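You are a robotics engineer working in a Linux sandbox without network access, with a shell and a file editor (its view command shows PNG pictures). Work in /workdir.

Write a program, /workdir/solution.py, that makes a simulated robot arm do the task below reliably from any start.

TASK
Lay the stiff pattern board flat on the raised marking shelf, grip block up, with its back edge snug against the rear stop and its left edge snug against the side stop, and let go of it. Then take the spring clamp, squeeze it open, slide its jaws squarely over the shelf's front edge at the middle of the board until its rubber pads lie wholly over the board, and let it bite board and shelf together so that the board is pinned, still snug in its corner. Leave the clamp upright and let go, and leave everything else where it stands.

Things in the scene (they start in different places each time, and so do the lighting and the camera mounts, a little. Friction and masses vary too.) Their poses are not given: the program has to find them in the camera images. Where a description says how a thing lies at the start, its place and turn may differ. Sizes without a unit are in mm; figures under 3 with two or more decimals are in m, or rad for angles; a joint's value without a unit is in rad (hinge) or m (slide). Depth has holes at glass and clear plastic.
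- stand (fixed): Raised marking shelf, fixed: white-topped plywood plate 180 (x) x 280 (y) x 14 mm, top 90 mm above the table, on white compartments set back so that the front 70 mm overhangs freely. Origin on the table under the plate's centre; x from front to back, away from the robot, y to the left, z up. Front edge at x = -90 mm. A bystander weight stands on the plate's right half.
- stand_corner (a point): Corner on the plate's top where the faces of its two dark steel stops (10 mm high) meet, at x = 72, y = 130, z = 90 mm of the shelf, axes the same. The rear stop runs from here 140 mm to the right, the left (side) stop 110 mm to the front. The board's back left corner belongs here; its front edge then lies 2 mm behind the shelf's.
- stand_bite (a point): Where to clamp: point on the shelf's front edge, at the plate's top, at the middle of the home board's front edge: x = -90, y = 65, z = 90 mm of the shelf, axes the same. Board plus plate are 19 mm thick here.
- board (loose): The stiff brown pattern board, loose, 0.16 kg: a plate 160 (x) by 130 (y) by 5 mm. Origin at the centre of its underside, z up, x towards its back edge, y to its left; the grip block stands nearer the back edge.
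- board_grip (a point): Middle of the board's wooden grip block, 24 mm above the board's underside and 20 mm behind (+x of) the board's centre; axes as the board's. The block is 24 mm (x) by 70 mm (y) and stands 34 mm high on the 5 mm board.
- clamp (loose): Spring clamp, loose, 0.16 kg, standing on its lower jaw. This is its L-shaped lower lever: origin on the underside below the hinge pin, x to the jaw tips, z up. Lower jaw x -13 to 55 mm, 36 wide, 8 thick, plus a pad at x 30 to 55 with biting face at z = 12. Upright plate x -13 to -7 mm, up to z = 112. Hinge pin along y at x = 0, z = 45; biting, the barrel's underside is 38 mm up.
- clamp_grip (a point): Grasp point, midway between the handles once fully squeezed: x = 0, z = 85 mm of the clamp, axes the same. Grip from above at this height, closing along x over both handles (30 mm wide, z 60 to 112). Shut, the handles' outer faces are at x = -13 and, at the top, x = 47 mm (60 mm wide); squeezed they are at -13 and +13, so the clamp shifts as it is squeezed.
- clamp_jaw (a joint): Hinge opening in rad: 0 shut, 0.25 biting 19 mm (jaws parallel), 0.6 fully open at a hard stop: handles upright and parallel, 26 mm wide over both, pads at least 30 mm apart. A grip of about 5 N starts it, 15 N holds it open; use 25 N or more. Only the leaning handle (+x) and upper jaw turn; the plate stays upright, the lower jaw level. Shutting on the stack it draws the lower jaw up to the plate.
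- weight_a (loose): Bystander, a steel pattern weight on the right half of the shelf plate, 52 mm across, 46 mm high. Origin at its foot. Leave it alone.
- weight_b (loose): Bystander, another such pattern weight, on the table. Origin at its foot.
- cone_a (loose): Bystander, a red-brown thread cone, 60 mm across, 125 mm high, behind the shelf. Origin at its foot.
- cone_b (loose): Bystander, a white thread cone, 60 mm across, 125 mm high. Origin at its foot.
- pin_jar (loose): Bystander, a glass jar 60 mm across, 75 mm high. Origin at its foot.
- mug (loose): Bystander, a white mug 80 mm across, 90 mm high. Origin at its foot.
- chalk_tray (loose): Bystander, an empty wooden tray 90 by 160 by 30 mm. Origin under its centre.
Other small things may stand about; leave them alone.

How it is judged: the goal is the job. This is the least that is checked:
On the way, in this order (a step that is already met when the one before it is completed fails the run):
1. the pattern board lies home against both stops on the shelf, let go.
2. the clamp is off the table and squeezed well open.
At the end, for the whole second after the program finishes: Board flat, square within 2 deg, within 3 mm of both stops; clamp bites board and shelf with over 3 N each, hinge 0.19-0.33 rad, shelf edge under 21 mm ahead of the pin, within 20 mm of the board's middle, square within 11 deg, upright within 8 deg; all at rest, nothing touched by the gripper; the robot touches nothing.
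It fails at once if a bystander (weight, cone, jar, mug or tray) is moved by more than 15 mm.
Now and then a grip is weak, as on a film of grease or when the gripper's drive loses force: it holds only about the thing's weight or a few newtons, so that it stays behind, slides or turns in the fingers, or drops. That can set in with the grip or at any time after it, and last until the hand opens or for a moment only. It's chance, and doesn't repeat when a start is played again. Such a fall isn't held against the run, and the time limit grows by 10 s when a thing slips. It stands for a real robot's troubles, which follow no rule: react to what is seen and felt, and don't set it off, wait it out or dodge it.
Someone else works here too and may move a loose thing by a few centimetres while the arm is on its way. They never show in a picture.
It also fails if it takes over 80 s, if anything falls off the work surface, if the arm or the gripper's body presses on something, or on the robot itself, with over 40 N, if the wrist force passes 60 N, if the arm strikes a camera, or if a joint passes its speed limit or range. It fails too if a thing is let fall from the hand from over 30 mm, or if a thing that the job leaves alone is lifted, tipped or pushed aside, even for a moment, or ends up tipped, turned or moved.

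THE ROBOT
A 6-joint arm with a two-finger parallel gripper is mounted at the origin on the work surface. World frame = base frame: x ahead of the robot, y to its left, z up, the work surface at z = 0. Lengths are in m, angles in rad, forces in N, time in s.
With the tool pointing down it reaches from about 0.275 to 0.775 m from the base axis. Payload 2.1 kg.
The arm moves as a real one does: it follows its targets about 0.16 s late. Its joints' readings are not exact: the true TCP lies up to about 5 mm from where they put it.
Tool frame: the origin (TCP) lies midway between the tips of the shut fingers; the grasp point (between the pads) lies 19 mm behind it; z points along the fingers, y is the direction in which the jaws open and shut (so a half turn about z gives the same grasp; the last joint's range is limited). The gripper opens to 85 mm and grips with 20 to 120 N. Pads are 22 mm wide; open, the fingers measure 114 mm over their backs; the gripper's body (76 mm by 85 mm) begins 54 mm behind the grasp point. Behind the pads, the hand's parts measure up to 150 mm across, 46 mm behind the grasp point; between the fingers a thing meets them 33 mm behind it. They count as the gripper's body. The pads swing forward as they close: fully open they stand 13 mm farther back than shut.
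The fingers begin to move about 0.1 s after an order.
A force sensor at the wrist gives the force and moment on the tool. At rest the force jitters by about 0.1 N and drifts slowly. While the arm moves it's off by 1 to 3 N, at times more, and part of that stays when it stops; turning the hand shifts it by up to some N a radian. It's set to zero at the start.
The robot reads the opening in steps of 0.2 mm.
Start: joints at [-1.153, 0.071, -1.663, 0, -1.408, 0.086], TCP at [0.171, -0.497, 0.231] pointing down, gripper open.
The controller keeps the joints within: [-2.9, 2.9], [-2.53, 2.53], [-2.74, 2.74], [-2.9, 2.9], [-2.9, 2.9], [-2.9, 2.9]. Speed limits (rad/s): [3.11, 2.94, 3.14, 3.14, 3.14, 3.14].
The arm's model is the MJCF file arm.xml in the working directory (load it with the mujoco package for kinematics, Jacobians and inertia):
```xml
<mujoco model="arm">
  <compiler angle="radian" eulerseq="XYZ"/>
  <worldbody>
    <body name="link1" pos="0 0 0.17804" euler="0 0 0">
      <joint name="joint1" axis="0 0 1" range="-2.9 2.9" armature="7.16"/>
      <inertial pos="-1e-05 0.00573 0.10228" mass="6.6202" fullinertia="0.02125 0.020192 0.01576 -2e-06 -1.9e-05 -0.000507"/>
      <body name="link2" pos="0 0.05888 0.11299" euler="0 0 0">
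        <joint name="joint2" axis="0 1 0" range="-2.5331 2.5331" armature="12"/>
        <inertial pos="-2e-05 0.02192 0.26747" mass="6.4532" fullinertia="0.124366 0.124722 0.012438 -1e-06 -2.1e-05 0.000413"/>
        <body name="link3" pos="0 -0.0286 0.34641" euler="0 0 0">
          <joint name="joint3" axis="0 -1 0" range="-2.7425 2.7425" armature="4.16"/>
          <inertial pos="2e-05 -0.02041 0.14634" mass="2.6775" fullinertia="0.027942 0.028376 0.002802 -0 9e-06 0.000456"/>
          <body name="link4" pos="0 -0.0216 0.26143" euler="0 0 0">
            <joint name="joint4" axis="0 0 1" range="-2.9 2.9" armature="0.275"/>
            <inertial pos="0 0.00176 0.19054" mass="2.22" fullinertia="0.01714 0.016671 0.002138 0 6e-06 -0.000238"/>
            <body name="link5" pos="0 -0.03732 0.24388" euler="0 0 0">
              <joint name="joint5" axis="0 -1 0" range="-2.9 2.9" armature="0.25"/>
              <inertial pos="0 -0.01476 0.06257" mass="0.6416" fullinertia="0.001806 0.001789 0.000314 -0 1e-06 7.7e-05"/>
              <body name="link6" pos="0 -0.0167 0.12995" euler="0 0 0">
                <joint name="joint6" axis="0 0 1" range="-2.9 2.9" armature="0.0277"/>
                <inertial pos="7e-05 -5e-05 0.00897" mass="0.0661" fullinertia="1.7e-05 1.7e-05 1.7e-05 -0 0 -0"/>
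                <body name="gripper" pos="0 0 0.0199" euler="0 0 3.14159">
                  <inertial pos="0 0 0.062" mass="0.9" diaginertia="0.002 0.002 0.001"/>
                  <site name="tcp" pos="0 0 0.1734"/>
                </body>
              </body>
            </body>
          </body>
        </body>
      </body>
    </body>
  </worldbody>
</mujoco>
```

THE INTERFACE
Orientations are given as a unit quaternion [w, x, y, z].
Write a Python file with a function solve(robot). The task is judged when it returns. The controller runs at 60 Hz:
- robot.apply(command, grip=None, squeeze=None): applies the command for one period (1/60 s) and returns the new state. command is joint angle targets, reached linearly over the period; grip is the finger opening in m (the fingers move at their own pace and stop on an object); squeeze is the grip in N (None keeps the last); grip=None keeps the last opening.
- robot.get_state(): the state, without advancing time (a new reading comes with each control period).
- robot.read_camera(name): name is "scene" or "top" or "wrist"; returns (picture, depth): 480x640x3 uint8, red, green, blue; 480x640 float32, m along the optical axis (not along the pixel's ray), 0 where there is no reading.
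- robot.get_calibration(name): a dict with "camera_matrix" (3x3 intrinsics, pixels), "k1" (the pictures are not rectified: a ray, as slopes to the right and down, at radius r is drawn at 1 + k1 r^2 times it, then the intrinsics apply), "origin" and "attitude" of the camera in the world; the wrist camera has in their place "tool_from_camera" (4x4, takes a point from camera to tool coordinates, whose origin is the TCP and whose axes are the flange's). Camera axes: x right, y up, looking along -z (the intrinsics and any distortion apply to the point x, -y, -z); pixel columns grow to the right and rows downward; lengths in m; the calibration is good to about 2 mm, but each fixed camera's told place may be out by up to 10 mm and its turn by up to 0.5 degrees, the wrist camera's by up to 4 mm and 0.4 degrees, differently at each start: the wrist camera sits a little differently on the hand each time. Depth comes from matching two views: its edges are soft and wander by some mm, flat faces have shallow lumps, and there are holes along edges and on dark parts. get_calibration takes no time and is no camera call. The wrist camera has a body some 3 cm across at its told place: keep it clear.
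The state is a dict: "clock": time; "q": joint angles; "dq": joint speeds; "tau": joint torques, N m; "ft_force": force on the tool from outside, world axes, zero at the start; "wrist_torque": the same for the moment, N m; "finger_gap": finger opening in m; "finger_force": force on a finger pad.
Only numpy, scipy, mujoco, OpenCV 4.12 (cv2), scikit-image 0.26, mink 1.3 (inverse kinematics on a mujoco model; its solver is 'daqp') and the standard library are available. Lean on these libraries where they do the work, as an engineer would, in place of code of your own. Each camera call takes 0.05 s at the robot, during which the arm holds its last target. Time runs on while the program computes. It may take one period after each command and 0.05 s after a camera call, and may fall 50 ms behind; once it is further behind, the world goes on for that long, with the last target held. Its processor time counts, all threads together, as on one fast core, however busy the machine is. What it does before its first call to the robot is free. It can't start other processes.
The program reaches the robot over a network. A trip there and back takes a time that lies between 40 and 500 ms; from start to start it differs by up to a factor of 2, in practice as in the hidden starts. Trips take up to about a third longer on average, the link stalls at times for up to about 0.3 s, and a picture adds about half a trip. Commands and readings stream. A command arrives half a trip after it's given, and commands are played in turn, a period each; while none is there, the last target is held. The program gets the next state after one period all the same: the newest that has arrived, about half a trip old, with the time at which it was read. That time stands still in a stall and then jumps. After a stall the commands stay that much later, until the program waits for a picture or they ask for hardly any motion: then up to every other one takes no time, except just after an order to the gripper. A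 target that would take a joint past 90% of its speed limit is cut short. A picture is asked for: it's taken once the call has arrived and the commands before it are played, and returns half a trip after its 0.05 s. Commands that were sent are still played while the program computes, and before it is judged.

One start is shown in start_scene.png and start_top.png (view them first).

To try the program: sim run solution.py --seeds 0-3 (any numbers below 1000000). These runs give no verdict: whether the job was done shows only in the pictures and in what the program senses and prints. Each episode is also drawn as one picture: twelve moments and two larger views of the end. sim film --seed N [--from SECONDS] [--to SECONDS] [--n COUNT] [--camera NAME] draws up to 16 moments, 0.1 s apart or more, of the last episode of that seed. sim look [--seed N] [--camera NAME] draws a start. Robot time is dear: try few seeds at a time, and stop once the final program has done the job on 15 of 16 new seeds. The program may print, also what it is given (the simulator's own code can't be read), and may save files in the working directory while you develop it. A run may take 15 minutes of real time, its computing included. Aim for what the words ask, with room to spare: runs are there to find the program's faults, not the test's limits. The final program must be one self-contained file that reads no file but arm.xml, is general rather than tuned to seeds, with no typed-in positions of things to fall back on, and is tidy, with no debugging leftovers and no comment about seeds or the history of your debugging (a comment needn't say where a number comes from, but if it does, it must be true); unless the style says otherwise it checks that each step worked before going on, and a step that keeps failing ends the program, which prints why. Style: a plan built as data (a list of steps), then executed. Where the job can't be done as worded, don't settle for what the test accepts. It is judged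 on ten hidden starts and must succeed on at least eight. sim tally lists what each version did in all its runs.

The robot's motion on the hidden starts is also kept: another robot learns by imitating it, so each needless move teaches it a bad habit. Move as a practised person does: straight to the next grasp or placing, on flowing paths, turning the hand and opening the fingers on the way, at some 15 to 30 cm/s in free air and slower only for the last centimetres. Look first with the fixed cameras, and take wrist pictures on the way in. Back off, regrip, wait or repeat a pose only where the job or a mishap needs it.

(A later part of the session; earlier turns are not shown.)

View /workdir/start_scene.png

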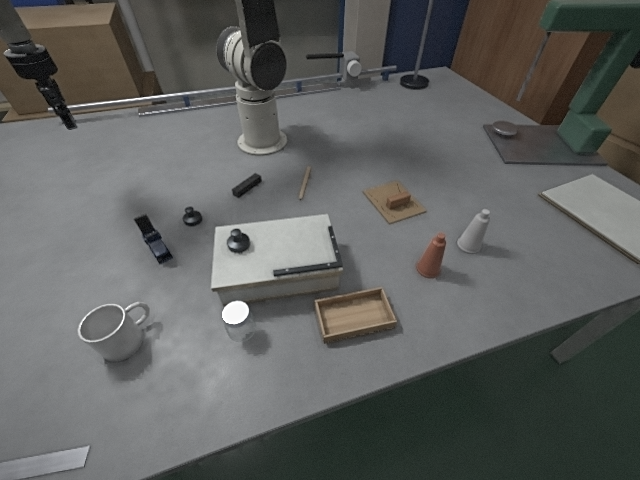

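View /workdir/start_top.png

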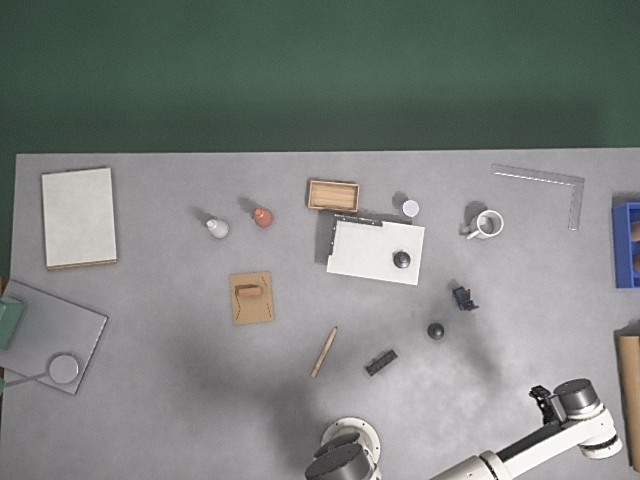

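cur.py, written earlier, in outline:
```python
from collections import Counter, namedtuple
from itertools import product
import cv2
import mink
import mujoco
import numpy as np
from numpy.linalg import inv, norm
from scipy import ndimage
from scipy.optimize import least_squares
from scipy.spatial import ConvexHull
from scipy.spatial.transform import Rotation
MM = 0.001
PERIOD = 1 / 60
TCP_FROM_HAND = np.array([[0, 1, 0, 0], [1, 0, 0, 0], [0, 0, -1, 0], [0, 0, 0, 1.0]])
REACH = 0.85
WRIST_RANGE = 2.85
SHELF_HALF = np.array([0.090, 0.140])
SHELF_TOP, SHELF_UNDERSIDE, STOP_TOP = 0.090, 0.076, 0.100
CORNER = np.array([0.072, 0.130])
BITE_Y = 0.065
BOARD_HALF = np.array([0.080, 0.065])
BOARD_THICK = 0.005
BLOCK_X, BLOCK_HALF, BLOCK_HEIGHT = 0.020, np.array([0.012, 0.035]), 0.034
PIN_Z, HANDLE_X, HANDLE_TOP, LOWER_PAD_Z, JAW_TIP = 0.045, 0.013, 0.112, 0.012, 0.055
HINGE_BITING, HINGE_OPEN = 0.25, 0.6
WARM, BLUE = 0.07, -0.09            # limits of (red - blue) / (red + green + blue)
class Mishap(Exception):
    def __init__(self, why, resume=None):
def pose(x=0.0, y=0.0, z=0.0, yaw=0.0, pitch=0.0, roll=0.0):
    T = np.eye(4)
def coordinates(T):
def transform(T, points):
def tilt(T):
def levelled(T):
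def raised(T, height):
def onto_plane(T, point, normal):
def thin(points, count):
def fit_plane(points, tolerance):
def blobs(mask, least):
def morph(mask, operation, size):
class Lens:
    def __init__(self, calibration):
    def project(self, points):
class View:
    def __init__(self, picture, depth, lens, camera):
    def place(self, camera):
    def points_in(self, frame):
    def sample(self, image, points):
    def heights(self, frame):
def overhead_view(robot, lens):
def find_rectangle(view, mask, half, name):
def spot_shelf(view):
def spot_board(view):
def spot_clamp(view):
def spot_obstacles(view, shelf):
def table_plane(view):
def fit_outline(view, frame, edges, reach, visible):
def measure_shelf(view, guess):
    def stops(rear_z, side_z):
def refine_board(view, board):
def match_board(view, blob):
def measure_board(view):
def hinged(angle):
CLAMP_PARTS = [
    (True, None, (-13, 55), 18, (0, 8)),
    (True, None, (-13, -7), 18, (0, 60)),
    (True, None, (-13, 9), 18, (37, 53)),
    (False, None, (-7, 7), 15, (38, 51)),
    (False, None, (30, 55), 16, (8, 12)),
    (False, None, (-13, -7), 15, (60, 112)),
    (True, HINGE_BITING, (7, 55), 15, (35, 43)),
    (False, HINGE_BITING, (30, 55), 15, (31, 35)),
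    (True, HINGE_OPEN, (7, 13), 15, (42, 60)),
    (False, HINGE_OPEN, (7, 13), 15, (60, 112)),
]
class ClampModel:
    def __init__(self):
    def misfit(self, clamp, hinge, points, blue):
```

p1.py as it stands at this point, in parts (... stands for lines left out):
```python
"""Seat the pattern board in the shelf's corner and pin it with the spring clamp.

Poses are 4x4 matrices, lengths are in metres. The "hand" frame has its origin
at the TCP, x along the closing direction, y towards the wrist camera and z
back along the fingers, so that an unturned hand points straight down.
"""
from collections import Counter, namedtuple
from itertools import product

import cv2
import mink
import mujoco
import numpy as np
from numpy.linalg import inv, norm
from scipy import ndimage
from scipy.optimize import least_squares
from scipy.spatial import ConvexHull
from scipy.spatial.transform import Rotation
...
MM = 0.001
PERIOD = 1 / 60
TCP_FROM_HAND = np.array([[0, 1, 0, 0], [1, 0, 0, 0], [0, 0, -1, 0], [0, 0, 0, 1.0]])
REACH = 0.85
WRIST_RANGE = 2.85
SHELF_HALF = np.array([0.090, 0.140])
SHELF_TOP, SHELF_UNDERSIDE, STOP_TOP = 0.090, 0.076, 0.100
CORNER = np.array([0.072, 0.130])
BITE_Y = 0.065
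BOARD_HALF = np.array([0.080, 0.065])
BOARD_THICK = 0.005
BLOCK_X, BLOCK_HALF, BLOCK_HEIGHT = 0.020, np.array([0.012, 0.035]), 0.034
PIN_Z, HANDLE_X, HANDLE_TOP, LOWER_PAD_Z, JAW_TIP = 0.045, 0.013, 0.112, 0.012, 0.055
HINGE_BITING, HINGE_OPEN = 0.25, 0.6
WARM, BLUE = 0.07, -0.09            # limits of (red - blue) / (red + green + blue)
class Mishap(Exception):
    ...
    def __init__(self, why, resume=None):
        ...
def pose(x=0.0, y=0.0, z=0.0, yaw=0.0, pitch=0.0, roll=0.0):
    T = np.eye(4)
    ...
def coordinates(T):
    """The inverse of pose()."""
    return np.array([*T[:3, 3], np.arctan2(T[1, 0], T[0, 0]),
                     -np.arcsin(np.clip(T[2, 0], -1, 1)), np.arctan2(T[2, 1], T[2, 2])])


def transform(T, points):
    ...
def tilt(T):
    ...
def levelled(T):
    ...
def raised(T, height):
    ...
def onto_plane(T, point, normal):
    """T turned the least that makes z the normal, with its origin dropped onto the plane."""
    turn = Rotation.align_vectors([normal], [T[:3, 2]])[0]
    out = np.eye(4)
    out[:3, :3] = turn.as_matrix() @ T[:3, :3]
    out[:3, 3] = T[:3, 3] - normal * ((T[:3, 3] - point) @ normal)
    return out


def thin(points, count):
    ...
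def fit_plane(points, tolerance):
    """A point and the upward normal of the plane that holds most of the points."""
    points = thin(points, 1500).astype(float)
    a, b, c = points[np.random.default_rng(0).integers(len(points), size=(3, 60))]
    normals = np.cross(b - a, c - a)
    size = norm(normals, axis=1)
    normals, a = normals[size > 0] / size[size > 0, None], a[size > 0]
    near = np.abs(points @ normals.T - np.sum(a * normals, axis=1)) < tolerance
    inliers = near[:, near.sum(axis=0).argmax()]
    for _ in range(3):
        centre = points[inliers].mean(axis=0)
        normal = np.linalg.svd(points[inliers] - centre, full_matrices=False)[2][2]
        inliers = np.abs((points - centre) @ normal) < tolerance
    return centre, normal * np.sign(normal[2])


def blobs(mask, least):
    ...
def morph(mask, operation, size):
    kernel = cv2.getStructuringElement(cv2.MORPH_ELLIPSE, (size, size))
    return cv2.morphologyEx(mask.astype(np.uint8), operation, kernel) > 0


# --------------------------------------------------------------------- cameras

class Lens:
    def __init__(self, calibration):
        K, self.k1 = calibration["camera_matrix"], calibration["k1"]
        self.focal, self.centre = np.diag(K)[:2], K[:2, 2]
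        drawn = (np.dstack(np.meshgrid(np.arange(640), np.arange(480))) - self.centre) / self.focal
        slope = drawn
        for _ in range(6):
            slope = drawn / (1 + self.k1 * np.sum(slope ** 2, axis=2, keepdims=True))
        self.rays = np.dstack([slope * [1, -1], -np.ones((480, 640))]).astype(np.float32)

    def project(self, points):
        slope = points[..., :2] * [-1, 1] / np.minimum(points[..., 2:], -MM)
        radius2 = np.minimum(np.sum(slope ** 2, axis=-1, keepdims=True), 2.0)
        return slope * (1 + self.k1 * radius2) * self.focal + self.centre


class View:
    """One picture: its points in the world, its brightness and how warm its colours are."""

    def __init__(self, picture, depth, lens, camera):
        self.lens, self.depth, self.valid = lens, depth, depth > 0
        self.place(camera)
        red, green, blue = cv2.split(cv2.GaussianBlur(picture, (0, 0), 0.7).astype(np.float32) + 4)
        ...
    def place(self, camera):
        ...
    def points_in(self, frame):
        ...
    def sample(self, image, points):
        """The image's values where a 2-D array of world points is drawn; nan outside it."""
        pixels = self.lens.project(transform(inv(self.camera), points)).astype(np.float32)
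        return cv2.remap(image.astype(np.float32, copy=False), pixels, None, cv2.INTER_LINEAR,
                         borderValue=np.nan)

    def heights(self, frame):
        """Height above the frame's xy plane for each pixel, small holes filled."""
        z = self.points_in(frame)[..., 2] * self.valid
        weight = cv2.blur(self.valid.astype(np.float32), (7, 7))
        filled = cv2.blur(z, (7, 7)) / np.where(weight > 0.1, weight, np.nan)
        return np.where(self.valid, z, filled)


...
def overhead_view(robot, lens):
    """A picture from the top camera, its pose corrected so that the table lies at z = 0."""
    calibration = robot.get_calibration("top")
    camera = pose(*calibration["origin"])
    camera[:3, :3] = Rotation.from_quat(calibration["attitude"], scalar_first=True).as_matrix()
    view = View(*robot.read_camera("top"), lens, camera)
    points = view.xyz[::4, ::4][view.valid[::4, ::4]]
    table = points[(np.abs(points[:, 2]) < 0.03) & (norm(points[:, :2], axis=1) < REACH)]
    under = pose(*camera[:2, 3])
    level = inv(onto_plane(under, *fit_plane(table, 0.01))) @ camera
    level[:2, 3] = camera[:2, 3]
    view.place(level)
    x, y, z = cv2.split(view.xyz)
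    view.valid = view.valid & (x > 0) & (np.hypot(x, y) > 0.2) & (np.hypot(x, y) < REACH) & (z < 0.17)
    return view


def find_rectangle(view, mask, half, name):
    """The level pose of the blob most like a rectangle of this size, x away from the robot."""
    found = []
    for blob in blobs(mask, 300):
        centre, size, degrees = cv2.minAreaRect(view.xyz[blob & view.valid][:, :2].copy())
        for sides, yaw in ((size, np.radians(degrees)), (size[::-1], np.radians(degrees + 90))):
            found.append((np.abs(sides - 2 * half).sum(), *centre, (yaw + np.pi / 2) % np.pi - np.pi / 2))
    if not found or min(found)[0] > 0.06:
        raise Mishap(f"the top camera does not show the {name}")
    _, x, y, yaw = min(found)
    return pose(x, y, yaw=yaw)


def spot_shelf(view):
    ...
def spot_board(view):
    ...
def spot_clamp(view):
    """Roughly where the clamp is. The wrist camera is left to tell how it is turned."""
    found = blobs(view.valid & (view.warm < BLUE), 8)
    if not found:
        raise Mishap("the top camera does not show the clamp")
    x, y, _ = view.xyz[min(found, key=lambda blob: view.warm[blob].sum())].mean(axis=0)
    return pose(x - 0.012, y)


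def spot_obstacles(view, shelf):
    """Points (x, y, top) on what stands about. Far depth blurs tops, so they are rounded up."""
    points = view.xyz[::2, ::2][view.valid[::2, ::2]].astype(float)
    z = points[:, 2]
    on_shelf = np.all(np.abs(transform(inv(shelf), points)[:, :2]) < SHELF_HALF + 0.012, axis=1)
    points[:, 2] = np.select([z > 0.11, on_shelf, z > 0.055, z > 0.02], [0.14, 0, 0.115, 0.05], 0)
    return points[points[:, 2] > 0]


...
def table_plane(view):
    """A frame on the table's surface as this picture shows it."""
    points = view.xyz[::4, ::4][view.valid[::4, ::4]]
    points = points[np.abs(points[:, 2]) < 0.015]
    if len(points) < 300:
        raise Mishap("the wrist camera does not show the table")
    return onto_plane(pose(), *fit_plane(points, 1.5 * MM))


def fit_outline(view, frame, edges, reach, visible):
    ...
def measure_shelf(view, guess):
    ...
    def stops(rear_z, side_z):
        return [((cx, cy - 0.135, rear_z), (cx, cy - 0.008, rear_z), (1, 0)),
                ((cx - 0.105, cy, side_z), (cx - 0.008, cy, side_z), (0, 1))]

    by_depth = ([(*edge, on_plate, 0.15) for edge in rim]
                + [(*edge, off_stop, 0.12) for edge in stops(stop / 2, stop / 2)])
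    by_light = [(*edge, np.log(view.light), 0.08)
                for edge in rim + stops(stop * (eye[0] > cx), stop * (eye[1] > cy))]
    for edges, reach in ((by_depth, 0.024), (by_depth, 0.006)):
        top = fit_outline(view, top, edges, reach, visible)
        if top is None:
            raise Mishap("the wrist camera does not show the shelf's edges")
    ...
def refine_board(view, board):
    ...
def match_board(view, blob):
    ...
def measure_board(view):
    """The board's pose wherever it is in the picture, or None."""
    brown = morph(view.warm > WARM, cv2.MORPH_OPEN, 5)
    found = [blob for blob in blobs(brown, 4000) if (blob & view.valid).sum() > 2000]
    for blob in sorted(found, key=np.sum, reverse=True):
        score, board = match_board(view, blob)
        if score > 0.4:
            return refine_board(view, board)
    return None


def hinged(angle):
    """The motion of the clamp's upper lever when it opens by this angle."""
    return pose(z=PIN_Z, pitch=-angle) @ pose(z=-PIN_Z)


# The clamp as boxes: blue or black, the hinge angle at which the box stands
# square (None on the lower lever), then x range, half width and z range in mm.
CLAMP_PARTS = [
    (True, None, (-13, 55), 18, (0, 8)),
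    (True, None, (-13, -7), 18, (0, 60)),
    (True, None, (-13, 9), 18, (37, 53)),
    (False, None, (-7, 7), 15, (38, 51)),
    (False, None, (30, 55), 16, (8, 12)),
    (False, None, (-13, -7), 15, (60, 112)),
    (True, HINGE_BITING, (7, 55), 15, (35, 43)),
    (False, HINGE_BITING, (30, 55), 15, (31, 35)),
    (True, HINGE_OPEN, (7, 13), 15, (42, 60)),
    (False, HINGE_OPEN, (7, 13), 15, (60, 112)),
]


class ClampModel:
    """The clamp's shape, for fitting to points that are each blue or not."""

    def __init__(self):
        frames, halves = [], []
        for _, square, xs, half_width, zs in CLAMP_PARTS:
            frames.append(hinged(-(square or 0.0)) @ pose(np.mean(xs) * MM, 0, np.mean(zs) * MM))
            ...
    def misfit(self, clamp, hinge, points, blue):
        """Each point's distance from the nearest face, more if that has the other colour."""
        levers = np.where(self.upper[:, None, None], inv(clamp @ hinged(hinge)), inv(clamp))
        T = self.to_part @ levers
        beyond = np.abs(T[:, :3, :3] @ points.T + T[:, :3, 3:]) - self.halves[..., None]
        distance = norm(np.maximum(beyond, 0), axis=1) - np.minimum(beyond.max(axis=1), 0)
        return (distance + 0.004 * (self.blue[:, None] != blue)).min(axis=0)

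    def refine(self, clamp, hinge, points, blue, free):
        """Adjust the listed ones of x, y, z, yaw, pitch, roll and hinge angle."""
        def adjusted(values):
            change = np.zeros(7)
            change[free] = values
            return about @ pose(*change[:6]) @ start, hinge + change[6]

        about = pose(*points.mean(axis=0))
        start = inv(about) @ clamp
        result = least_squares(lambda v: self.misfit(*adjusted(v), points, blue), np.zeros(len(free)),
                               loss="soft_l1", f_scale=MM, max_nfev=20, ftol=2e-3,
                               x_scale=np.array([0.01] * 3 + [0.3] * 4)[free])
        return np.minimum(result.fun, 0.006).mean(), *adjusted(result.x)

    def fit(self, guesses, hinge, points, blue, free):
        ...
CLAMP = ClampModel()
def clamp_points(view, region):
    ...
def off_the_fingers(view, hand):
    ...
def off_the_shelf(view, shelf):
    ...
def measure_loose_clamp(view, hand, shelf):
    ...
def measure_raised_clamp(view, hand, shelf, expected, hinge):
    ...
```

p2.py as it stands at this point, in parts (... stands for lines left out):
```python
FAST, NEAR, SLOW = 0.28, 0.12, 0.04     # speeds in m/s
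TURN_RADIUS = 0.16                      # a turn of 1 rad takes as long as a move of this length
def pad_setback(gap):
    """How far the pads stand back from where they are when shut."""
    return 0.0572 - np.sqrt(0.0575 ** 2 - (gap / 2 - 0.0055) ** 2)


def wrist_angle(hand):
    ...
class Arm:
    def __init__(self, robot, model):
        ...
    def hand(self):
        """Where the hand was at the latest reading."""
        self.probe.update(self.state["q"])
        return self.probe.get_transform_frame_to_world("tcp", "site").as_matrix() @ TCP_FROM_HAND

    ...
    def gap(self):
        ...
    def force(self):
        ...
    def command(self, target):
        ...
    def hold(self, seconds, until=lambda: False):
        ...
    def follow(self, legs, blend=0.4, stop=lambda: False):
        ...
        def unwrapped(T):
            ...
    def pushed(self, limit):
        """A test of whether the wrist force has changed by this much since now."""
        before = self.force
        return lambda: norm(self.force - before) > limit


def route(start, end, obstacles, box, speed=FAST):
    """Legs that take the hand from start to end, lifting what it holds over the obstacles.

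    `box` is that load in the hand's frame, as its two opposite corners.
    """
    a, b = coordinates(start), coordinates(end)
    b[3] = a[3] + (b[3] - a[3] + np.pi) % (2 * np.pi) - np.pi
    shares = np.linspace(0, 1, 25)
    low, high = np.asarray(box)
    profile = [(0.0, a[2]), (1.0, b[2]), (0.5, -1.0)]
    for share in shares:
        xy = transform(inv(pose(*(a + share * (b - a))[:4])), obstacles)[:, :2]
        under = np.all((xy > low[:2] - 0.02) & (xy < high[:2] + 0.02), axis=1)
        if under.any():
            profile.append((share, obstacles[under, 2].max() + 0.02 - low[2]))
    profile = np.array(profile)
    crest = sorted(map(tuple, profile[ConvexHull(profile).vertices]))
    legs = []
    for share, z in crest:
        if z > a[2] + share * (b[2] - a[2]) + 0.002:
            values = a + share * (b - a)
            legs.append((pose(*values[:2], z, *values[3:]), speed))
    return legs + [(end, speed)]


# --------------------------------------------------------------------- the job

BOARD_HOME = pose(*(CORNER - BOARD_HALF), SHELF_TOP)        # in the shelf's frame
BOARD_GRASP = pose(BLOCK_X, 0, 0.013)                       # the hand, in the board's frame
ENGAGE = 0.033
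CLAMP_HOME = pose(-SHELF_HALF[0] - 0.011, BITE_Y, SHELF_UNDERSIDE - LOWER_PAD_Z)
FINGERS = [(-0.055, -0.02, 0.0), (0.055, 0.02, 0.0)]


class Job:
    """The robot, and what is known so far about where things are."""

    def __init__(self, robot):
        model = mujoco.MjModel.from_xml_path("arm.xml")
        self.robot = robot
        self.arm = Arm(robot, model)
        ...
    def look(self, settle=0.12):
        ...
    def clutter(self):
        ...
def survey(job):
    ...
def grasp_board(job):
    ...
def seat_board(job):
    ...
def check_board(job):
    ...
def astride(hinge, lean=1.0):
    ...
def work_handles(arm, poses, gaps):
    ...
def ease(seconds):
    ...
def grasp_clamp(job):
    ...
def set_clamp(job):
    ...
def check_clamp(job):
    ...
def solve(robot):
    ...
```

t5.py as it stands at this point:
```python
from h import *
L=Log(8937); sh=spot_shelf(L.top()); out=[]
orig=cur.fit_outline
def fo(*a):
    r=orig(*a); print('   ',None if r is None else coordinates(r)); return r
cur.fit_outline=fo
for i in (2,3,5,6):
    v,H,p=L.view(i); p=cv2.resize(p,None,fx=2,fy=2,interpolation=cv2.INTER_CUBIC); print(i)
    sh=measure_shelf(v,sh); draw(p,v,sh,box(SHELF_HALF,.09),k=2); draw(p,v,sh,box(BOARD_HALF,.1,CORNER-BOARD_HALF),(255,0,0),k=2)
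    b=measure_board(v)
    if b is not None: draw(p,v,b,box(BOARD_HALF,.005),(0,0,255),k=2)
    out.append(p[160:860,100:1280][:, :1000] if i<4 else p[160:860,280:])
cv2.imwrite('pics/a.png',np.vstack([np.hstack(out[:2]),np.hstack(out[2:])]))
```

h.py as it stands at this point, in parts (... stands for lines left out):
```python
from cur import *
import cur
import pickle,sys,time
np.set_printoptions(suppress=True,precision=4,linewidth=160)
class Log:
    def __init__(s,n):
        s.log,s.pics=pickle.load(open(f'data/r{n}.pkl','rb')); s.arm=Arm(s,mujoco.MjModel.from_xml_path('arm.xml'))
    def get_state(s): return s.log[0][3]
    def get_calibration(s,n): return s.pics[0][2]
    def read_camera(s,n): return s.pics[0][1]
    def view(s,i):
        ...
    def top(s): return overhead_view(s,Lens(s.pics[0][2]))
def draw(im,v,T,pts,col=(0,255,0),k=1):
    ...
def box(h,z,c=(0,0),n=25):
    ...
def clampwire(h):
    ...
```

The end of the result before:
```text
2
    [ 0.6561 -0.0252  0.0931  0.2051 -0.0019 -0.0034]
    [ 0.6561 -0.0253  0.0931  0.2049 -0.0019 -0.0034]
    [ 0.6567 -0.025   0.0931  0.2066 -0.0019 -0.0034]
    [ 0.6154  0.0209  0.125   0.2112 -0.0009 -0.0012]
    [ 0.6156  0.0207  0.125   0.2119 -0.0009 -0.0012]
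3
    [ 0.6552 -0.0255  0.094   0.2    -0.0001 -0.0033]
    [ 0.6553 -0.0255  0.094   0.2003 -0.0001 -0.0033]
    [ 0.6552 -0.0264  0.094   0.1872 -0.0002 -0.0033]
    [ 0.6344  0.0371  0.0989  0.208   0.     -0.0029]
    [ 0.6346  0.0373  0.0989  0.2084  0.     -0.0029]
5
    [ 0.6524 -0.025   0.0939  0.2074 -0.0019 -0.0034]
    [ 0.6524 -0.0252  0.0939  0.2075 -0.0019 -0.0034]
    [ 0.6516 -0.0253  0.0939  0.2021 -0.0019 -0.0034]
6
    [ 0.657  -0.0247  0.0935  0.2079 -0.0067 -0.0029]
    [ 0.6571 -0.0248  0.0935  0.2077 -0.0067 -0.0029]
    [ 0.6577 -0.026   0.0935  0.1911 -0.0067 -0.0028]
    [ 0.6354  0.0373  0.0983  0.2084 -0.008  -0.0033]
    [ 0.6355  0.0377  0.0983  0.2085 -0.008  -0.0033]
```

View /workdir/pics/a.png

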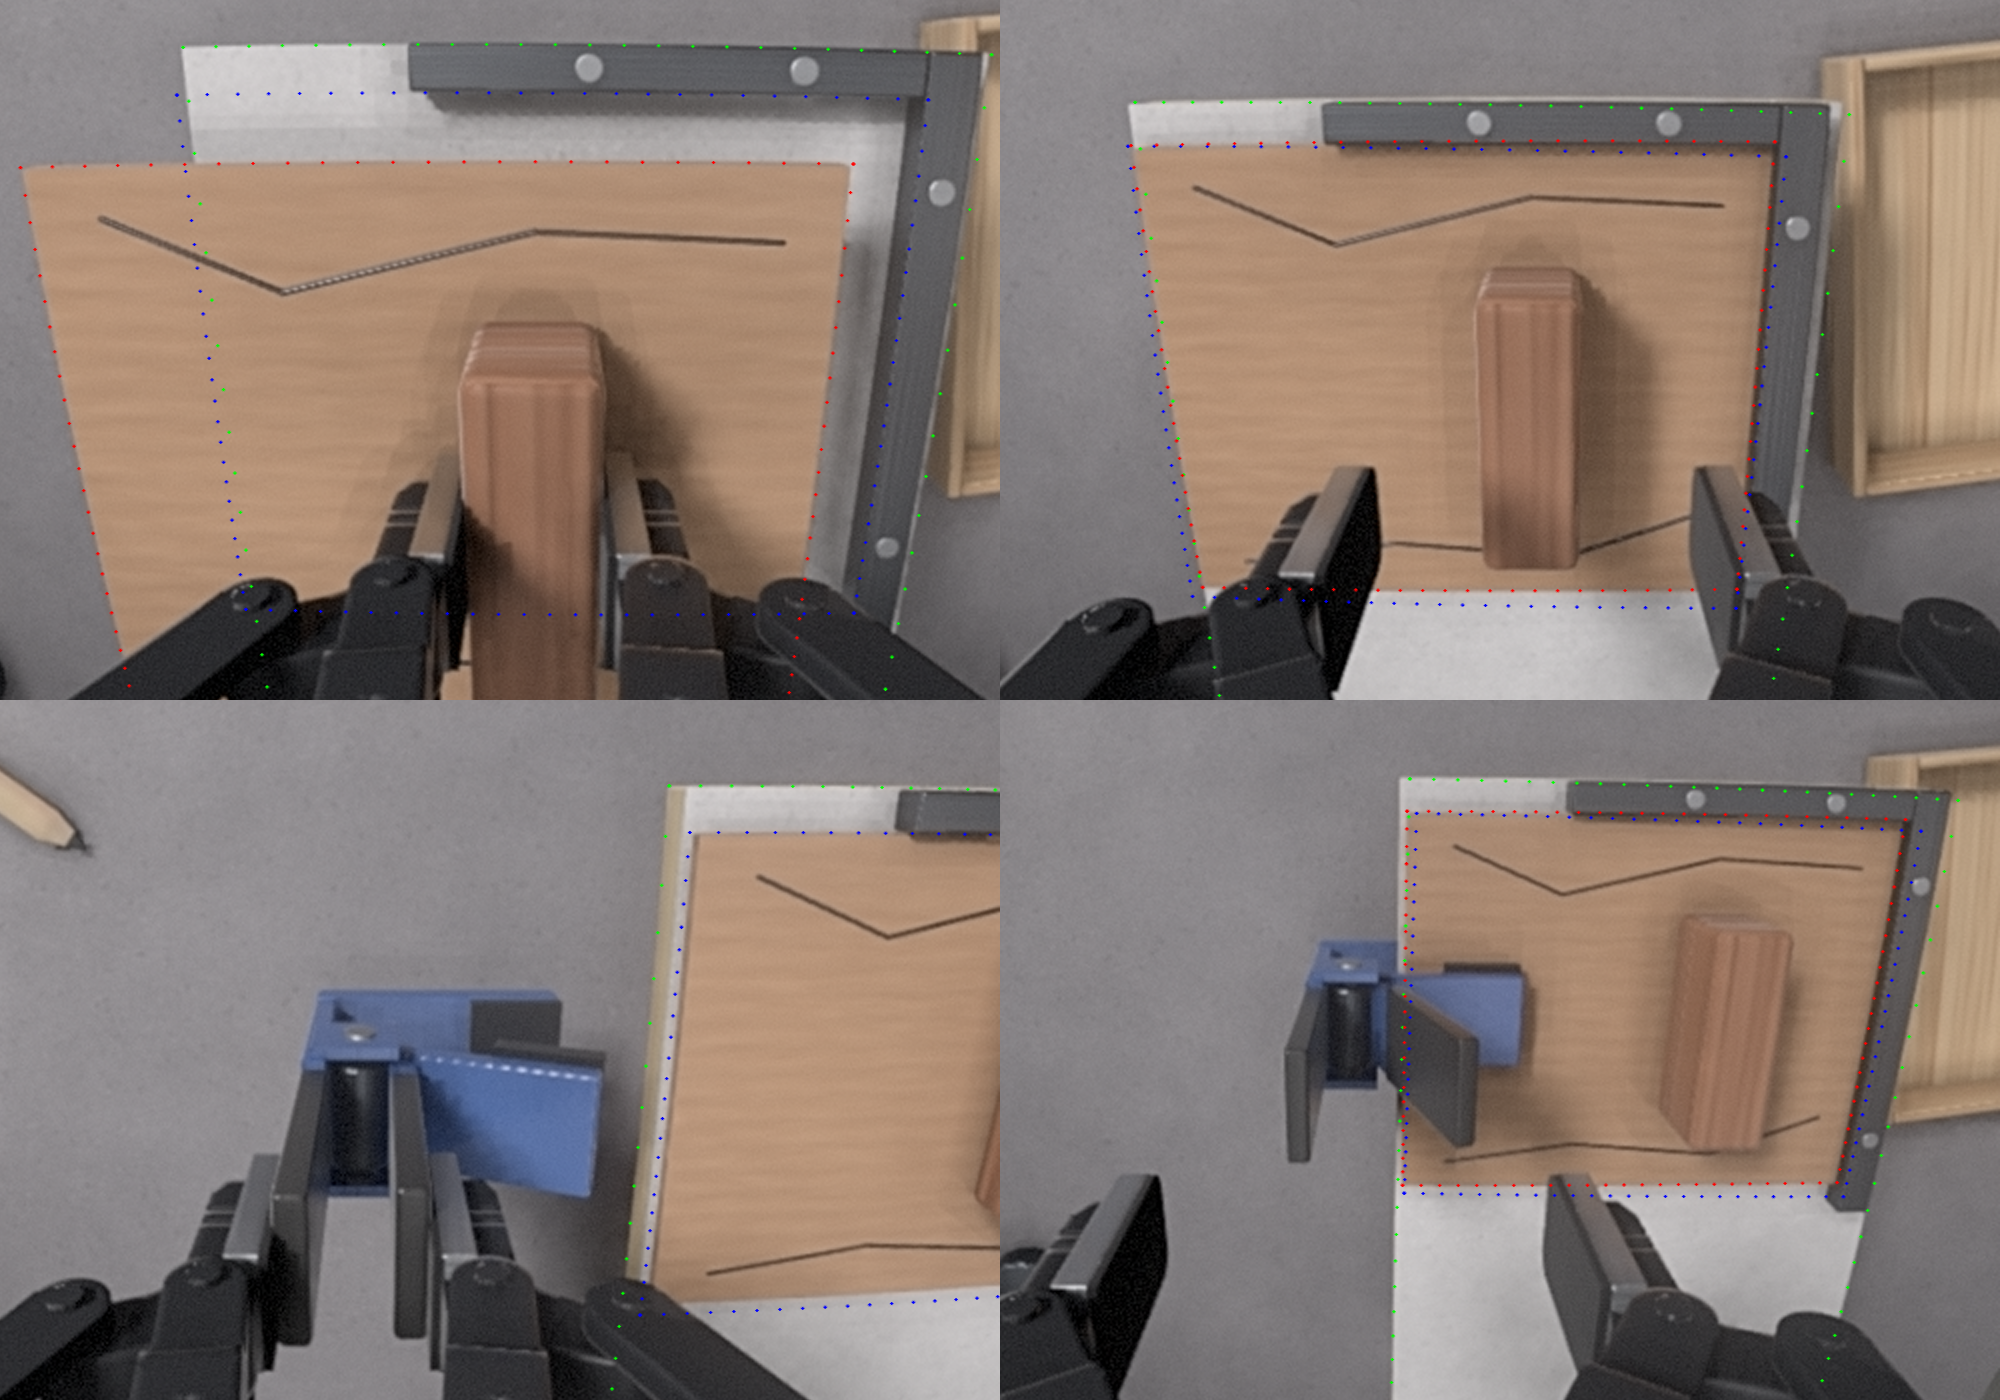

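```bash
cd /workdir; cat > solution.py <<'E'
"""Seat the pattern board in the shelf's corner and pin it with the spring clamp.

Poses are 4x4 matrices and lengths are in metres. The "hand" frame has its origin
at the TCP, x along the closing direction, y towards the wrist camera and z back
along the fingers, so that an unturned hand points straight down.
The steps are listed in PLAN, at the end of the file.
"""
from collections import Counter, namedtuple
from itertools import product

import cv2
import mink
import mujoco
import numpy as np
from numpy.linalg import inv, norm
from scipy import ndimage
from scipy.optimize import least_squares
from scipy.spatial import ConvexHull, cKDTree
from scipy.spatial.transform import Rotation

cv2.setNumThreads(1)

# ------------------------------------------------------------------- dimensions

MM = 0.001
PERIOD = 1 / 60
TCP_FROM_HAND = np.array([[0, 1, 0, 0], [1, 0, 0, 0], [0, 0, -1, 0], [0, 0, 0, 1.0]])
REACH = 0.85
WRIST_RANGE = 2.85

SHELF_HALF = np.array([0.090, 0.140])
SHELF_TOP, SHELF_UNDERSIDE, STOP_TOP = 0.090, 0.076, 0.100
CORNER = np.array([0.072, 0.130])
BITE_Y = 0.065

BOARD_HALF = np.array([0.080, 0.065])
BOARD_THICK = 0.005
BLOCK_X, BLOCK_HALF, BLOCK_HEIGHT = 0.020, np.array([0.012, 0.035]), 0.034

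PIN_Z, HANDLE_X, HANDLE_TOP = 0.045, 0.013, 0.112
JAW_TIP, JAW_HALF, LOWER_PAD_Z = 0.055, 0.018, 0.012
HINGE_BITING, HINGE_OPEN = 0.25, 0.6

# The clamp as boxes: blue or black, the hinge angle at which the box stands
# square (None on the lower lever), then x range, half width and z range in mm.
CLAMP_PARTS = [
    (True, None, (-13, 55), 18, (0, 8)),
    (True, None, (-13, -7), 18, (0, 60)),
    (False, None, (30, 55), 16, (8, 12)),
    (False, HINGE_BITING, (30, 55), 15, (31, 35)),
    (True, HINGE_BITING, (7, 55), 15, (35, 43)),
    (True, None, (-13, 9), 18, (37, 53)),
    (False, None, (-7, 7), 15, (38, 51)),
    (True, HINGE_OPEN, (7, 13), 15, (42, 60)),
    (False, HINGE_OPEN, (7, 13), 15, (60, 112)),
    (False, None, (-13, -7), 15, (60, 112)),
]

# The open hand as boxes (two opposite corners): fingers, knuckles, body, camera.
HAND_PARTS = np.array([
    [(-58, -12, 10), (58, 12, 55)],
    [(-75, -20, 52), (75, 20, 90)],
    [(-43, -38, 73), (43, 38, 250)],
    [(-18, 60, 125), (18, 100, 160)],
]) * MM

WARM, BLUE = 0.07, -0.09        # limits on (red - blue) / (red + green + blue)


class Mishap(Exception):
    """A step did not work. `resume` is the step to go on from, if not the plan's usual one."""

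    def __init__(self, why, resume=None):
        super().__init__(why)
        self.resume = resume


# --------------------------------------------------------------------- geometry

def pose(x=0.0, y=0.0, z=0.0, yaw=0.0, pitch=0.0, roll=0.0):
    T = np.eye(4)
    T[:3, :3] = Rotation.from_euler("ZYX", [yaw, pitch, roll]).as_matrix()
    T[:3, 3] = x, y, z
    return T


def coordinates(T):
    """The inverse of pose()."""
    return np.array([*T[:3, 3], np.arctan2(T[1, 0], T[0, 0]),
                     -np.arcsin(np.clip(T[2, 0], -1, 1)), np.arctan2(T[2, 1], T[2, 2])])


def transform(T, points):
    return np.asarray(points) @ T[:3, :3].T + T[:3, 3]


def wrapped(angle):
    return (angle + np.pi) % (2 * np.pi) - np.pi


def tilt(T):
    return np.arccos(np.clip(T[2, 2], -1, 1))


def levelled(T):
    return pose(*coordinates(T)[:4])


def raised(T, height):
    return pose(z=height) @ T


def at_height(T, z):
    return raised(T, z - T[2, 3])


def box_corners(box):
    return np.array(list(product(*np.transpose(box))))


def onto_plane(T, point, normal):
    """T turned the least that makes z the normal, with its origin dropped onto the plane."""
    turn = Rotation.align_vectors([normal], [T[:3, 2]])[0]
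    out = np.eye(4)
    out[:3, :3] = turn.as_matrix() @ T[:3, :3]
    out[:3, 3] = T[:3, 3] - normal * ((T[:3, 3] - point) @ normal)
    return out


def thin(points, count):
    return points[np.linspace(0, len(points) - 1, min(count, len(points))).astype(int)]


def fit_plane(points, tolerance):
    """A point and the upward normal of the plane that holds most of the points."""
    points = thin(points, 1500).astype(float)
    a, b, c = points[np.random.default_rng(0).integers(len(points), size=(3, 60))]
    normals = np.cross(b - a, c - a)
    size = norm(normals, axis=1)
    normals, a = normals[size > 0] / size[size > 0, None], a[size > 0]
    near = np.abs(points @ normals.T - np.sum(a * normals, axis=1)) < tolerance
    inliers = near[:, near.sum(axis=0).argmax()]
    for _ in range(3):
        centre = points[inliers].mean(axis=0)
        normal = np.linalg.svd(points[inliers] - centre, full_matrices=False)[2][2]
        inliers = np.abs((points - centre) @ normal) < tolerance
    return centre, normal * np.sign(normal[2])


def blobs(mask, least):
    count, labels, stats, _ = cv2.connectedComponentsWithStats(mask.astype(np.uint8))
    return [labels == i for i in range(1, count) if stats[i, cv2.CC_STAT_AREA] >= least]


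def morph(mask, operation, size):
    kernel = cv2.getStructuringElement(cv2.MORPH_ELLIPSE, (size, size))
    return cv2.morphologyEx(mask.astype(np.uint8), operation, kernel) > 0


# ---------------------------------------------------------------------- cameras

class Lens:
    def __init__(self, calibration):
        K, self.k1 = calibration["camera_matrix"], calibration["k1"]
        self.focal, self.centre = np.diag(K)[:2], K[:2, 2]
        u = ((np.arange(640) - self.centre[0]) / self.focal[0]).astype(np.float32)
        v = ((np.arange(480) - self.centre[1]) / self.focal[1]).astype(np.float32)[:, None]
        stretch = np.ones((480, 640), np.float32)
        for _ in range(5):
            stretch = 1 + np.float32(self.k1) * (u * u + v * v) / stretch ** 2
        self.rays = np.dstack([u / stretch, -v / stretch, -np.ones_like(stretch)])

    def project(self, points):
        slope = points[..., :2] * [-1, 1] / np.minimum(points[..., 2:], -MM)
        radius2 = np.minimum(np.sum(slope ** 2, axis=-1, keepdims=True), 2.0)
        return slope * (1 + self.k1 * radius2) * self.focal + self.centre


class View:
    """One picture: its points in the world, its brightness and how warm its colours are."""

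    def __init__(self, picture, depth, lens, camera, hand=None):
        self.lens, self.depth, self.valid, self.hand = lens, depth, depth > 0, hand
        self.place(camera)
        red, green, blue = cv2.split(cv2.GaussianBlur(picture, (0, 0), 0.7).astype(np.float32) + 4)
        self.light = (red + green + blue) / 3
        self.warm = (red - blue) / (3 * self.light)
        grey = self.warm[::6, ::6][np.abs(self.warm[::6, ::6]) < 0.05]
        self.warm -= np.median(grey) if grey.size else 0.0

    def place(self, camera):
        self.camera = camera
        self.xyz = cv2.transform(self.lens.rays * self.depth[..., None], camera[:3])

    def points_in(self, frame):
        return cv2.transform(self.xyz, inv(frame)[:3])

    def pixels(self, points):
        return self.lens.project(transform(inv(self.camera), points)).astype(np.float32)

    def sample(self, image, points):
        """The image's values where a 2-D array of world points is drawn; nan outside it."""
        return cv2.remap(image.astype(np.float32, copy=False), self.pixels(points), None,
                         cv2.INTER_LINEAR, borderValue=np.nan)

    def heights(self, frame):
        """Height above the frame's xy plane for each pixel, small holes filled."""
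        z = self.points_in(frame)[..., 2] * self.valid
        weight = cv2.blur(self.valid.astype(np.float32), (7, 7))
        filled = cv2.blur(z, (7, 7)) / np.where(weight > 0.1, weight, np.nan)
        return np.where(self.valid, z, filled)

    def crisp(self):
        """Pixels whose depth is not smeared across an edge."""
        smear = cv2.morphologyEx(self.depth, cv2.MORPH_GRADIENT, np.ones((3, 3), np.uint8))
        return self.valid & (smear < 0.006)

    def off_the_fingers(self):
        x, y, z = cv2.split(self.points_in(self.hand))
        return (z < -0.002) | (np.abs(y) > 0.05) | (np.abs(x) > 0.085)


# ------------------------------------------------------------ the clamp's shape

def hinged(angle):
    """The motion of the clamp's upper lever when it opens by this angle."""
    return pose(-PIN_Z * np.sin(-angle), 0, PIN_Z * (1 - np.cos(angle)), pitch=-angle)


class ClampModel:
    """The clamp's shape, for fitting to points that are each blue or not."""

    def __init__(self):
        frames, halves = [], []
        for _, square, xs, half_width, zs in CLAMP_PARTS:
            frames.append(hinged(-(square or 0.0)) @ pose(np.mean(xs) * MM, 0, np.mean(zs) * MM))
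            halves.append(np.array([np.ptp(xs) / 2, half_width, np.ptp(zs) / 2]) * MM)
        self.blue = np.array([part[0] for part in CLAMP_PARTS])
        self.upper = np.array([part[1] is not None for part in CLAMP_PARTS])
        self.halves, self.to_part = np.array(halves), inv(np.array(frames))
        self.corners = np.array([transform(T, box_corners([-h, h])) for T, h in zip(frames, halves)])

    def misfit(self, clamp, hinge, points, blue):
        """Each point's distance from the nearest face, more if that has the other colour."""
        levers = np.where(self.upper[:, None, None], inv(clamp @ hinged(hinge)), inv(clamp))
        T = self.to_part @ levers
        beyond = np.abs(T[:, :3, :3] @ points.T + T[:, :3, 3:]) - self.halves[..., None]
        distance = norm(np.maximum(beyond, 0), axis=1) - np.minimum(beyond.max(axis=1), 0)
        return (distance + 0.004 * (self.blue[:, None] != blue)).min(axis=0)

    def refine(self, clamp, hinge, points, blue, free):
        """Adjust the listed ones of x, y, z, yaw, pitch, roll and hinge angle."""
        def adjusted(values):
            change = np.zeros(7)
            change[free] = values
            return about @ pose(*change[:6]) @ start, hinge + change[6]

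        about = pose(*points.mean(axis=0))
        start = inv(about) @ clamp
        result = least_squares(lambda v: self.misfit(*adjusted(v), points, blue), np.zeros(len(free)),
                               loss="soft_l1", f_scale=MM, max_nfev=20, ftol=2e-3,
                               x_scale=np.array([0.01] * 3 + [0.3] * 4)[free])
        return Fit(np.minimum(result.fun, 0.006).mean(), *adjusted(result.x))

    def fit(self, guesses, hinge, points, blue, free, tries=6):
        """The best fit that is reached from the likeliest of the guessed poses."""
        def roughly(guess):
            return np.minimum(self.misfit(guess, hinge, points[::3], blue[::3]), 0.015).mean()

        fits = []
        for guess in sorted(guesses, key=roughly)[:tries]:
            fits.append(self.refine(guess, hinge, points, blue, free))
            if fits[-1].error < CLOSE_FIT:
                break
        return min(fits, key=lambda fit: fit.error)


Fit = namedtuple("Fit", "error pose hinge")
CLOSE_FIT, FAIR_FIT = 0.95 * MM, 1.7 * MM
CLAMP = ClampModel()
CLAMP_MIDDLE = pose(0.017, 0, 0.05)


# ------------------------------------------------- the scene from the top camera

def overhead_view(robot, lens):
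    """A picture from the top camera, its pose corrected so that the table lies at z = 0."""
    calibration = robot.get_calibration("top")
    camera = pose(*calibration["origin"])
    camera[:3, :3] = Rotation.from_quat(calibration["attitude"], scalar_first=True).as_matrix()
    view = View(*robot.read_camera("top"), lens, camera)
    points = view.xyz[::4, ::4][view.valid[::4, ::4]]
    table = points[(np.abs(points[:, 2]) < 0.03) & (norm(points[:, :2], axis=1) < REACH)]
    level = inv(onto_plane(pose(*camera[:2, 3]), *fit_plane(table, 0.015))) @ camera
    level[:2, 3] = camera[:2, 3]
    view.place(level)
    x, y, z = cv2.split(view.xyz)
    radius = np.hypot(x, y)
    view.valid = view.valid & (x > 0) & (radius > 0.2) & (radius < REACH) & (z < 0.17)
    view.valid &= ~morph((view.depth > 0) & (z > 0.19), cv2.MORPH_DILATE, 11)
    return view


def find_rectangle(view, mask, half, name):
    """The level pose of the blob most like a rectangle of this size, x away from the robot."""
    found = []
    for blob in blobs(mask, 300):
        centre, size, degrees = cv2.minAreaRect(view.xyz[blob & view.valid][:, :2].copy())
        for sides, yaw in ((size, np.radians(degrees)), (size[::-1], np.radians(degrees + 90))):
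            found.append((np.abs(sides - 2 * half).sum(), *centre, wrapped(2 * yaw) / 2))
    if not found or min(found)[0] > 0.07:
        raise Mishap(f"the top camera does not show the {name}")
    _, x, y, yaw = min(found)
    return pose(x, y, yaw=yaw)


def spot_shelf(view):
    high = morph(view.valid & (view.xyz[..., 2] > 0.06), cv2.MORPH_CLOSE, 3)
    return find_rectangle(view, morph(high, cv2.MORPH_OPEN, 21), SHELF_HALF, "shelf")


def spot_board(view):
    brown = morph(view.valid & (view.warm > WARM), cv2.MORPH_CLOSE, 5)
    return find_rectangle(view, morph(brown, cv2.MORPH_OPEN, 21), BOARD_HALF, "board")


def spot_clamp(view):
    """The clamp's rough pose: the turn at which a drawing of it best matches the picture."""
    found = blobs(view.valid & (view.warm < BLUE), 4)
    if not found:
        raise Mishap("the top camera does not show the clamp")
    x, y, _ = view.xyz[min(found, key=lambda blob: view.warm[blob].sum())].mean(axis=0)
    half, slack, zoom = 22, 7, 4
    centre = view.pixels(np.array([x, y, 0.05]))
    light, warm = (cv2.getRectSubPix(image, (2 * (half + slack) + 1,) * 2, tuple(map(float, centre)))
                   for image in (view.light, view.warm))
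    dark = np.clip(2 - 2 * light / np.percentile(light, 60), 0, 1)
    seen = np.dstack([dark, np.clip(warm / (2 * BLUE), 0, 1)]).astype(np.float32)
    matches = []
    for yaw in np.radians(np.arange(-60, 61, 6)):
        clamp = pose(x, y, yaw=yaw) @ pose(-CLAMP_MIDDLE[0, 3])
        drawing = np.zeros(((2 * half + 1) * zoom,) * 2 + (2,), np.float32)
        for corners, blue in zip(CLAMP.corners, CLAMP.blue):
            outline = (view.pixels(transform(clamp, corners)) - centre + half + 0.5) * zoom
            cv2.fillConvexPoly(drawing, cv2.convexHull(outline.astype(np.int32)), (1, float(blue)))
        drawing = cv2.resize(drawing, None, fx=1 / zoom, fy=1 / zoom, interpolation=cv2.INTER_AREA)
        error, _, at, _ = cv2.minMaxLoc(cv2.matchTemplate(seen, drawing, cv2.TM_SQDIFF))
        pixel_size = (view.camera[2, 3] - 0.05) / view.lens.focal[0]
        shift = view.camera[:2, :2] @ ((np.array(at) - slack) * [1, -1] * pixel_size)
        matches.append((error, pose(*shift) @ clamp))
    return min(matches, key=lambda match: match[0])[1]


def spot_obstacles(view, shelf, clamp):
    """Points (x, y, top) on what stands about. Far depth blurs tops, so they are rounded up."""
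    valid = view.valid[::2, ::2]
    points, light, warm = (image[::2, ::2][valid] for image in (view.xyz, view.light, view.warm))
    z = points[:, 2]
    on_shelf = np.all(np.abs(transform(inv(shelf), points)[:, :2]) < SHELF_HALF + 0.012, axis=1)
    on_clamp = norm(transform(inv(clamp @ CLAMP_MIDDLE), points)[:, :2], axis=1) < 0.052
    flat_thing = (warm > WARM) | (light < 0.5 * np.median(light))
    top = np.select([on_clamp, z > 0.11, on_shelf, z > 0.055, z > 0.022, flat_thing],
                    [0, 0.14, 0, 0.115, 0.05, 0.015], 0)
    return np.column_stack([points[:, :2], top])[top > 0]


# ----------------------------------------------- the scene from the wrist camera

def table_plane(view):
    """A frame on the table's surface as this picture shows it."""
    points = view.xyz[::4, ::4][view.valid[::4, ::4]]
    points = points[np.abs(points[:, 2]) < 0.015]
    if len(points) < 300:
        raise Mishap("the wrist camera does not show the table")
    return onto_plane(pose(), *fit_plane(points, 1.5 * MM))


def silhouette(view, top, start, end, outward, thickness):
    """A slab's edge as drawn: its lower edge, if the camera sees the slab's side."""
    eye = transform(inv(top), view.camera[:3, 3])
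    z = -thickness if (eye[:2] - start) @ outward > 0 else 0.0
    return (*start, z), (*end, z), outward


def fit_outline(view, frame, edges, reach, visible):
    """Slide and turn the frame in its plane until its edges lie on the picture's; or None.

    An edge is (start, end, outward direction, image, least drop): the image falls
    outwards across it by at least that much per millimetre.
    """
    step = 0.5 * MM
    offsets = np.arange(-reach, reach + step / 2, step)
    visible = visible.astype(np.float32)
    spots, normals, shifts = [], [], []
    for start, end, outward, image, least in edges:
        along = np.linspace(start, end, int(norm(np.subtract(end, start)) / (1.5 * MM)))
        grid = transform(frame, along[:, None] + offsets[:, None] * [*outward, 0])
        values = np.where(view.sample(visible, grid) > 0.99, view.sample(image, grid), np.nan)
        drop = -ndimage.gaussian_filter1d(values, 1.0, axis=1, order=1, truncate=2.5) * MM / step
        drop = np.pad(drop, ((0, 0), (1, 1)), constant_values=np.nan)
        best = np.clip(np.nan_to_num(drop, nan=-1).argmax(axis=1), 1, len(offsets))
        before, peak, after = (drop[np.arange(len(along)), best + i] for i in (-1, 0, 1))
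        good = (peak > least) & (before + after < 2 * peak)
        before, peak, after = before[good], peak[good], after[good]
        shifts += list(offsets[best[good] - 1] + step / 2 * (before - after) / (before - 2 * peak + after))
        spots += list(along[good, :2])
        normals += [outward] * good.sum()
    spots, normals, shifts = np.array(spots), np.array(normals, float), np.array(shifts)
    if len(shifts) < 25 or np.abs(normals).sum(axis=0).min() < 5:
        return None
    effect = np.c_[normals, spots[:, 0] * normals[:, 1] - spots[:, 1] * normals[:, 0]]
    x, y, yaw = least_squares(lambda p: effect @ p - shifts, np.zeros(3), lambda p: effect.copy(),
                              loss="soft_l1", f_scale=0.2 * MM, x_scale=[MM, MM, 0.01]).x
    return frame @ pose(x, y, yaw=yaw)


def measure_shelf(view, guess):
    """The bare shelf's pose from its top face, its outline and the faces of its stops."""
    table = table_plane(view)
    top = onto_plane(guess, table[:3, 3], table[:3, 2]) @ pose(z=SHELF_TOP)
    z = view.points_in(top)[..., 2]
    plate = morph(view.valid & (np.abs(z) < 0.003) & (view.warm < WARM), cv2.MORPH_ERODE, 3)
    if plate.sum() > 300:
        top = top @ pose(z=np.median(z[plate]))
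    height, stop = view.heights(top), STOP_TOP - SHELF_TOP
    visible = ~((height > stop + 0.004) | ((height > 0.002) & (view.warm > WARM)))
    (front, left), (cx, cy) = SHELF_HALF * [-1, 1], CORNER
    rim = [silhouette(view, top, *edge, SHELF_TOP - SHELF_UNDERSIDE)
           for edge in (((front, 0.01 - left), (front, left - 0.003), (-1, 0)),
                        ((front + 0.003, left), (cx - 0.115, left), (0, 1)))]

    def stops(rear_z, side_z):
        return [((cx, cy - 0.135, rear_z), (cx, cy - 0.008, rear_z), (1, 0)),
                ((cx - 0.105, cy, side_z), (cx - 0.008, cy, side_z), (0, 1))]

    on_plate, off_stop = np.clip(height / 0.02, -2, -1), -np.clip(height / stop, 0, 1)
    by_depth = ([(*edge, on_plate, 0.15) for edge in rim]
                + [(*edge, off_stop, 0.12) for edge in stops(stop / 2, stop / 2)])
    for reach in (0.024, 0.006):
        top = fit_outline(view, top, by_depth, reach, visible)
        if top is None:
            raise Mishap("the wrist camera does not show the shelf's edges")
    eye, brightness = transform(inv(top), view.camera[:3, 3]), np.log(view.light)
    by_light = [(*edge, brightness, 0.08) for edge in rim + stops(stop * (eye[0] > cx), stop * (eye[1] > cy))]
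    sharp = fit_outline(view, top, by_light, 0.003, visible)
    return (top if sharp is None else sharp) @ pose(z=-SHELF_TOP)


def track_board(view, expected, reaches=(0.012, 0.004)):
    """The board's pose from its top face and outline, if it is near the expected one; or None."""
    top = expected @ pose(z=BOARD_THICK)
    x, y, z = cv2.split(view.points_in(top))
    face = view.valid & (view.warm > WARM) & (np.abs(z) < 0.012)
    face &= (np.abs(x) < BOARD_HALF[0]) & (np.abs(y) < BOARD_HALF[1])
    if face.sum() < 3000:
        return None
    top = onto_plane(top, *fit_plane(view.xyz[face], MM))
    visible = ~(view.heights(top) > 0.0025)
    hx, hy = BOARD_HALF
    edges = [(*silhouette(view, top, *edge, BOARD_THICK), view.warm, 0.02) for side in (-1, 1)
             for edge in (((side * hx, 0.004 - hy), (side * hx, hy - 0.004), (side, 0)),
                          ((0.004 - hx, side * hy), (hx - 0.004, side * hy), (0, side)))]
    for reach in reaches:
        top = fit_outline(view, top, edges, reach, visible)
        if top is None:
            return None
    return top @ pose(z=-BOARD_THICK)


def match_board(view, blob):
    """The board's rough pose if this brown blob is a plate with a grip block on it, else None."""
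    points = view.xyz[blob & view.valid]
    centre, normal = fit_plane(points, 1.5 * MM)
    plane = onto_plane(pose(*centre), centre, normal)
    cell, span, slack = 3 * MM, 58, 20
    axis = np.arange(-span, span + 1) * cell
    grid = np.dstack([*np.meshgrid(axis, axis), np.zeros((len(axis),) * 2)])
    height = view.sample(view.heights(plane), transform(plane, grid))
    brown = view.sample(view.warm, transform(plane, grid)) > WARM
    plate = (brown & (np.abs(height) < 0.003)) * 1.0 - ((height < -0.004) | (~brown & (height < 0.003)))
    local = transform(inv(plane), points)
    tops = local[np.abs(local[:, 2] - BLOCK_HEIGHT) < 0.004]
    bins = np.append(axis, axis[-1] + cell) - cell / 2
    block = np.histogram2d(tops[:, 1], tops[:, 0], [bins, bins])[0] > 2
    seen = np.dstack([plate, 3.0 * block]).astype(np.float32)

    x, y = np.abs(grid[slack:-slack, slack:-slack, :2]).transpose(2, 0, 1)
    from_block = np.abs(grid[slack:-slack, slack:-slack, 0] - BLOCK_X)
    model = np.dstack([((x < BOARD_HALF[0]) & (y < BOARD_HALF[1]))
                       - 0.5 * ((x < BOARD_HALF[0] + 0.009) & (y < BOARD_HALF[1] + 0.009)),
                       0.5 * ((from_block < BLOCK_HALF[0]) & (y < BLOCK_HALF[1]))]).astype(np.float32)
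    matches = []
    for degrees in range(0, 360, 8):
        turn = cv2.getRotationMatrix2D((span - slack,) * 2, -degrees, 1)
        turned = cv2.warpAffine(model, turn, model.shape[:2])
        _, score, _, at = cv2.minMaxLoc(cv2.matchTemplate(seen, turned, cv2.TM_CCORR))
        matches.append((score, *(np.array(at) - slack) * cell, -BOARD_THICK, np.radians(degrees)))
    score, *where = max(matches)
    on_block = np.abs(transform(inv(pose(*where)), tops)[:, :2] - [BLOCK_X, 0]) < BLOCK_HALF + 0.006
    if score < 0.35 * np.sum(np.maximum(model, 0) * [1, 3]) or np.all(on_block, axis=1).sum() < 150:
        return None
    return plane @ pose(*where)


def measure_board(view):
    """The board's pose wherever it is in the picture, or None."""
    brown = morph(view.warm > WARM, cv2.MORPH_OPEN, 5)
    for blob in sorted(blobs(brown, 4000), key=np.sum, reverse=True):
        rough = match_board(view, blob) if (blob & view.valid).sum() > 2000 else None
        if rough is not None:
            return track_board(view, rough)
    return None


def clamp_points(view, shelf, table):
    """Points on the blue thing in the picture and which of them are blue; or None."""
    x, y, z = cv2.split(view.points_in(shelf))
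    on_shelf = ((np.abs(x) < SHELF_HALF[0] + 0.003) & (np.abs(y) < SHELF_HALF[1] + 0.003)
                & (z > SHELF_UNDERSIDE - 0.002) & (z < SHELF_TOP + BOARD_THICK + 0.003))
    region = view.valid & ~on_shelf & view.off_the_fingers() & (view.points_in(table)[..., 2] > 0.004)
    blue = morph(view.warm < BLUE, cv2.MORPH_OPEN, 3) & region & (view.light > 25)
    if blue.sum() < 150:
        return None
    near = region & (view.light < 3.0 * np.median(view.light[blue])) & (view.warm < WARM)
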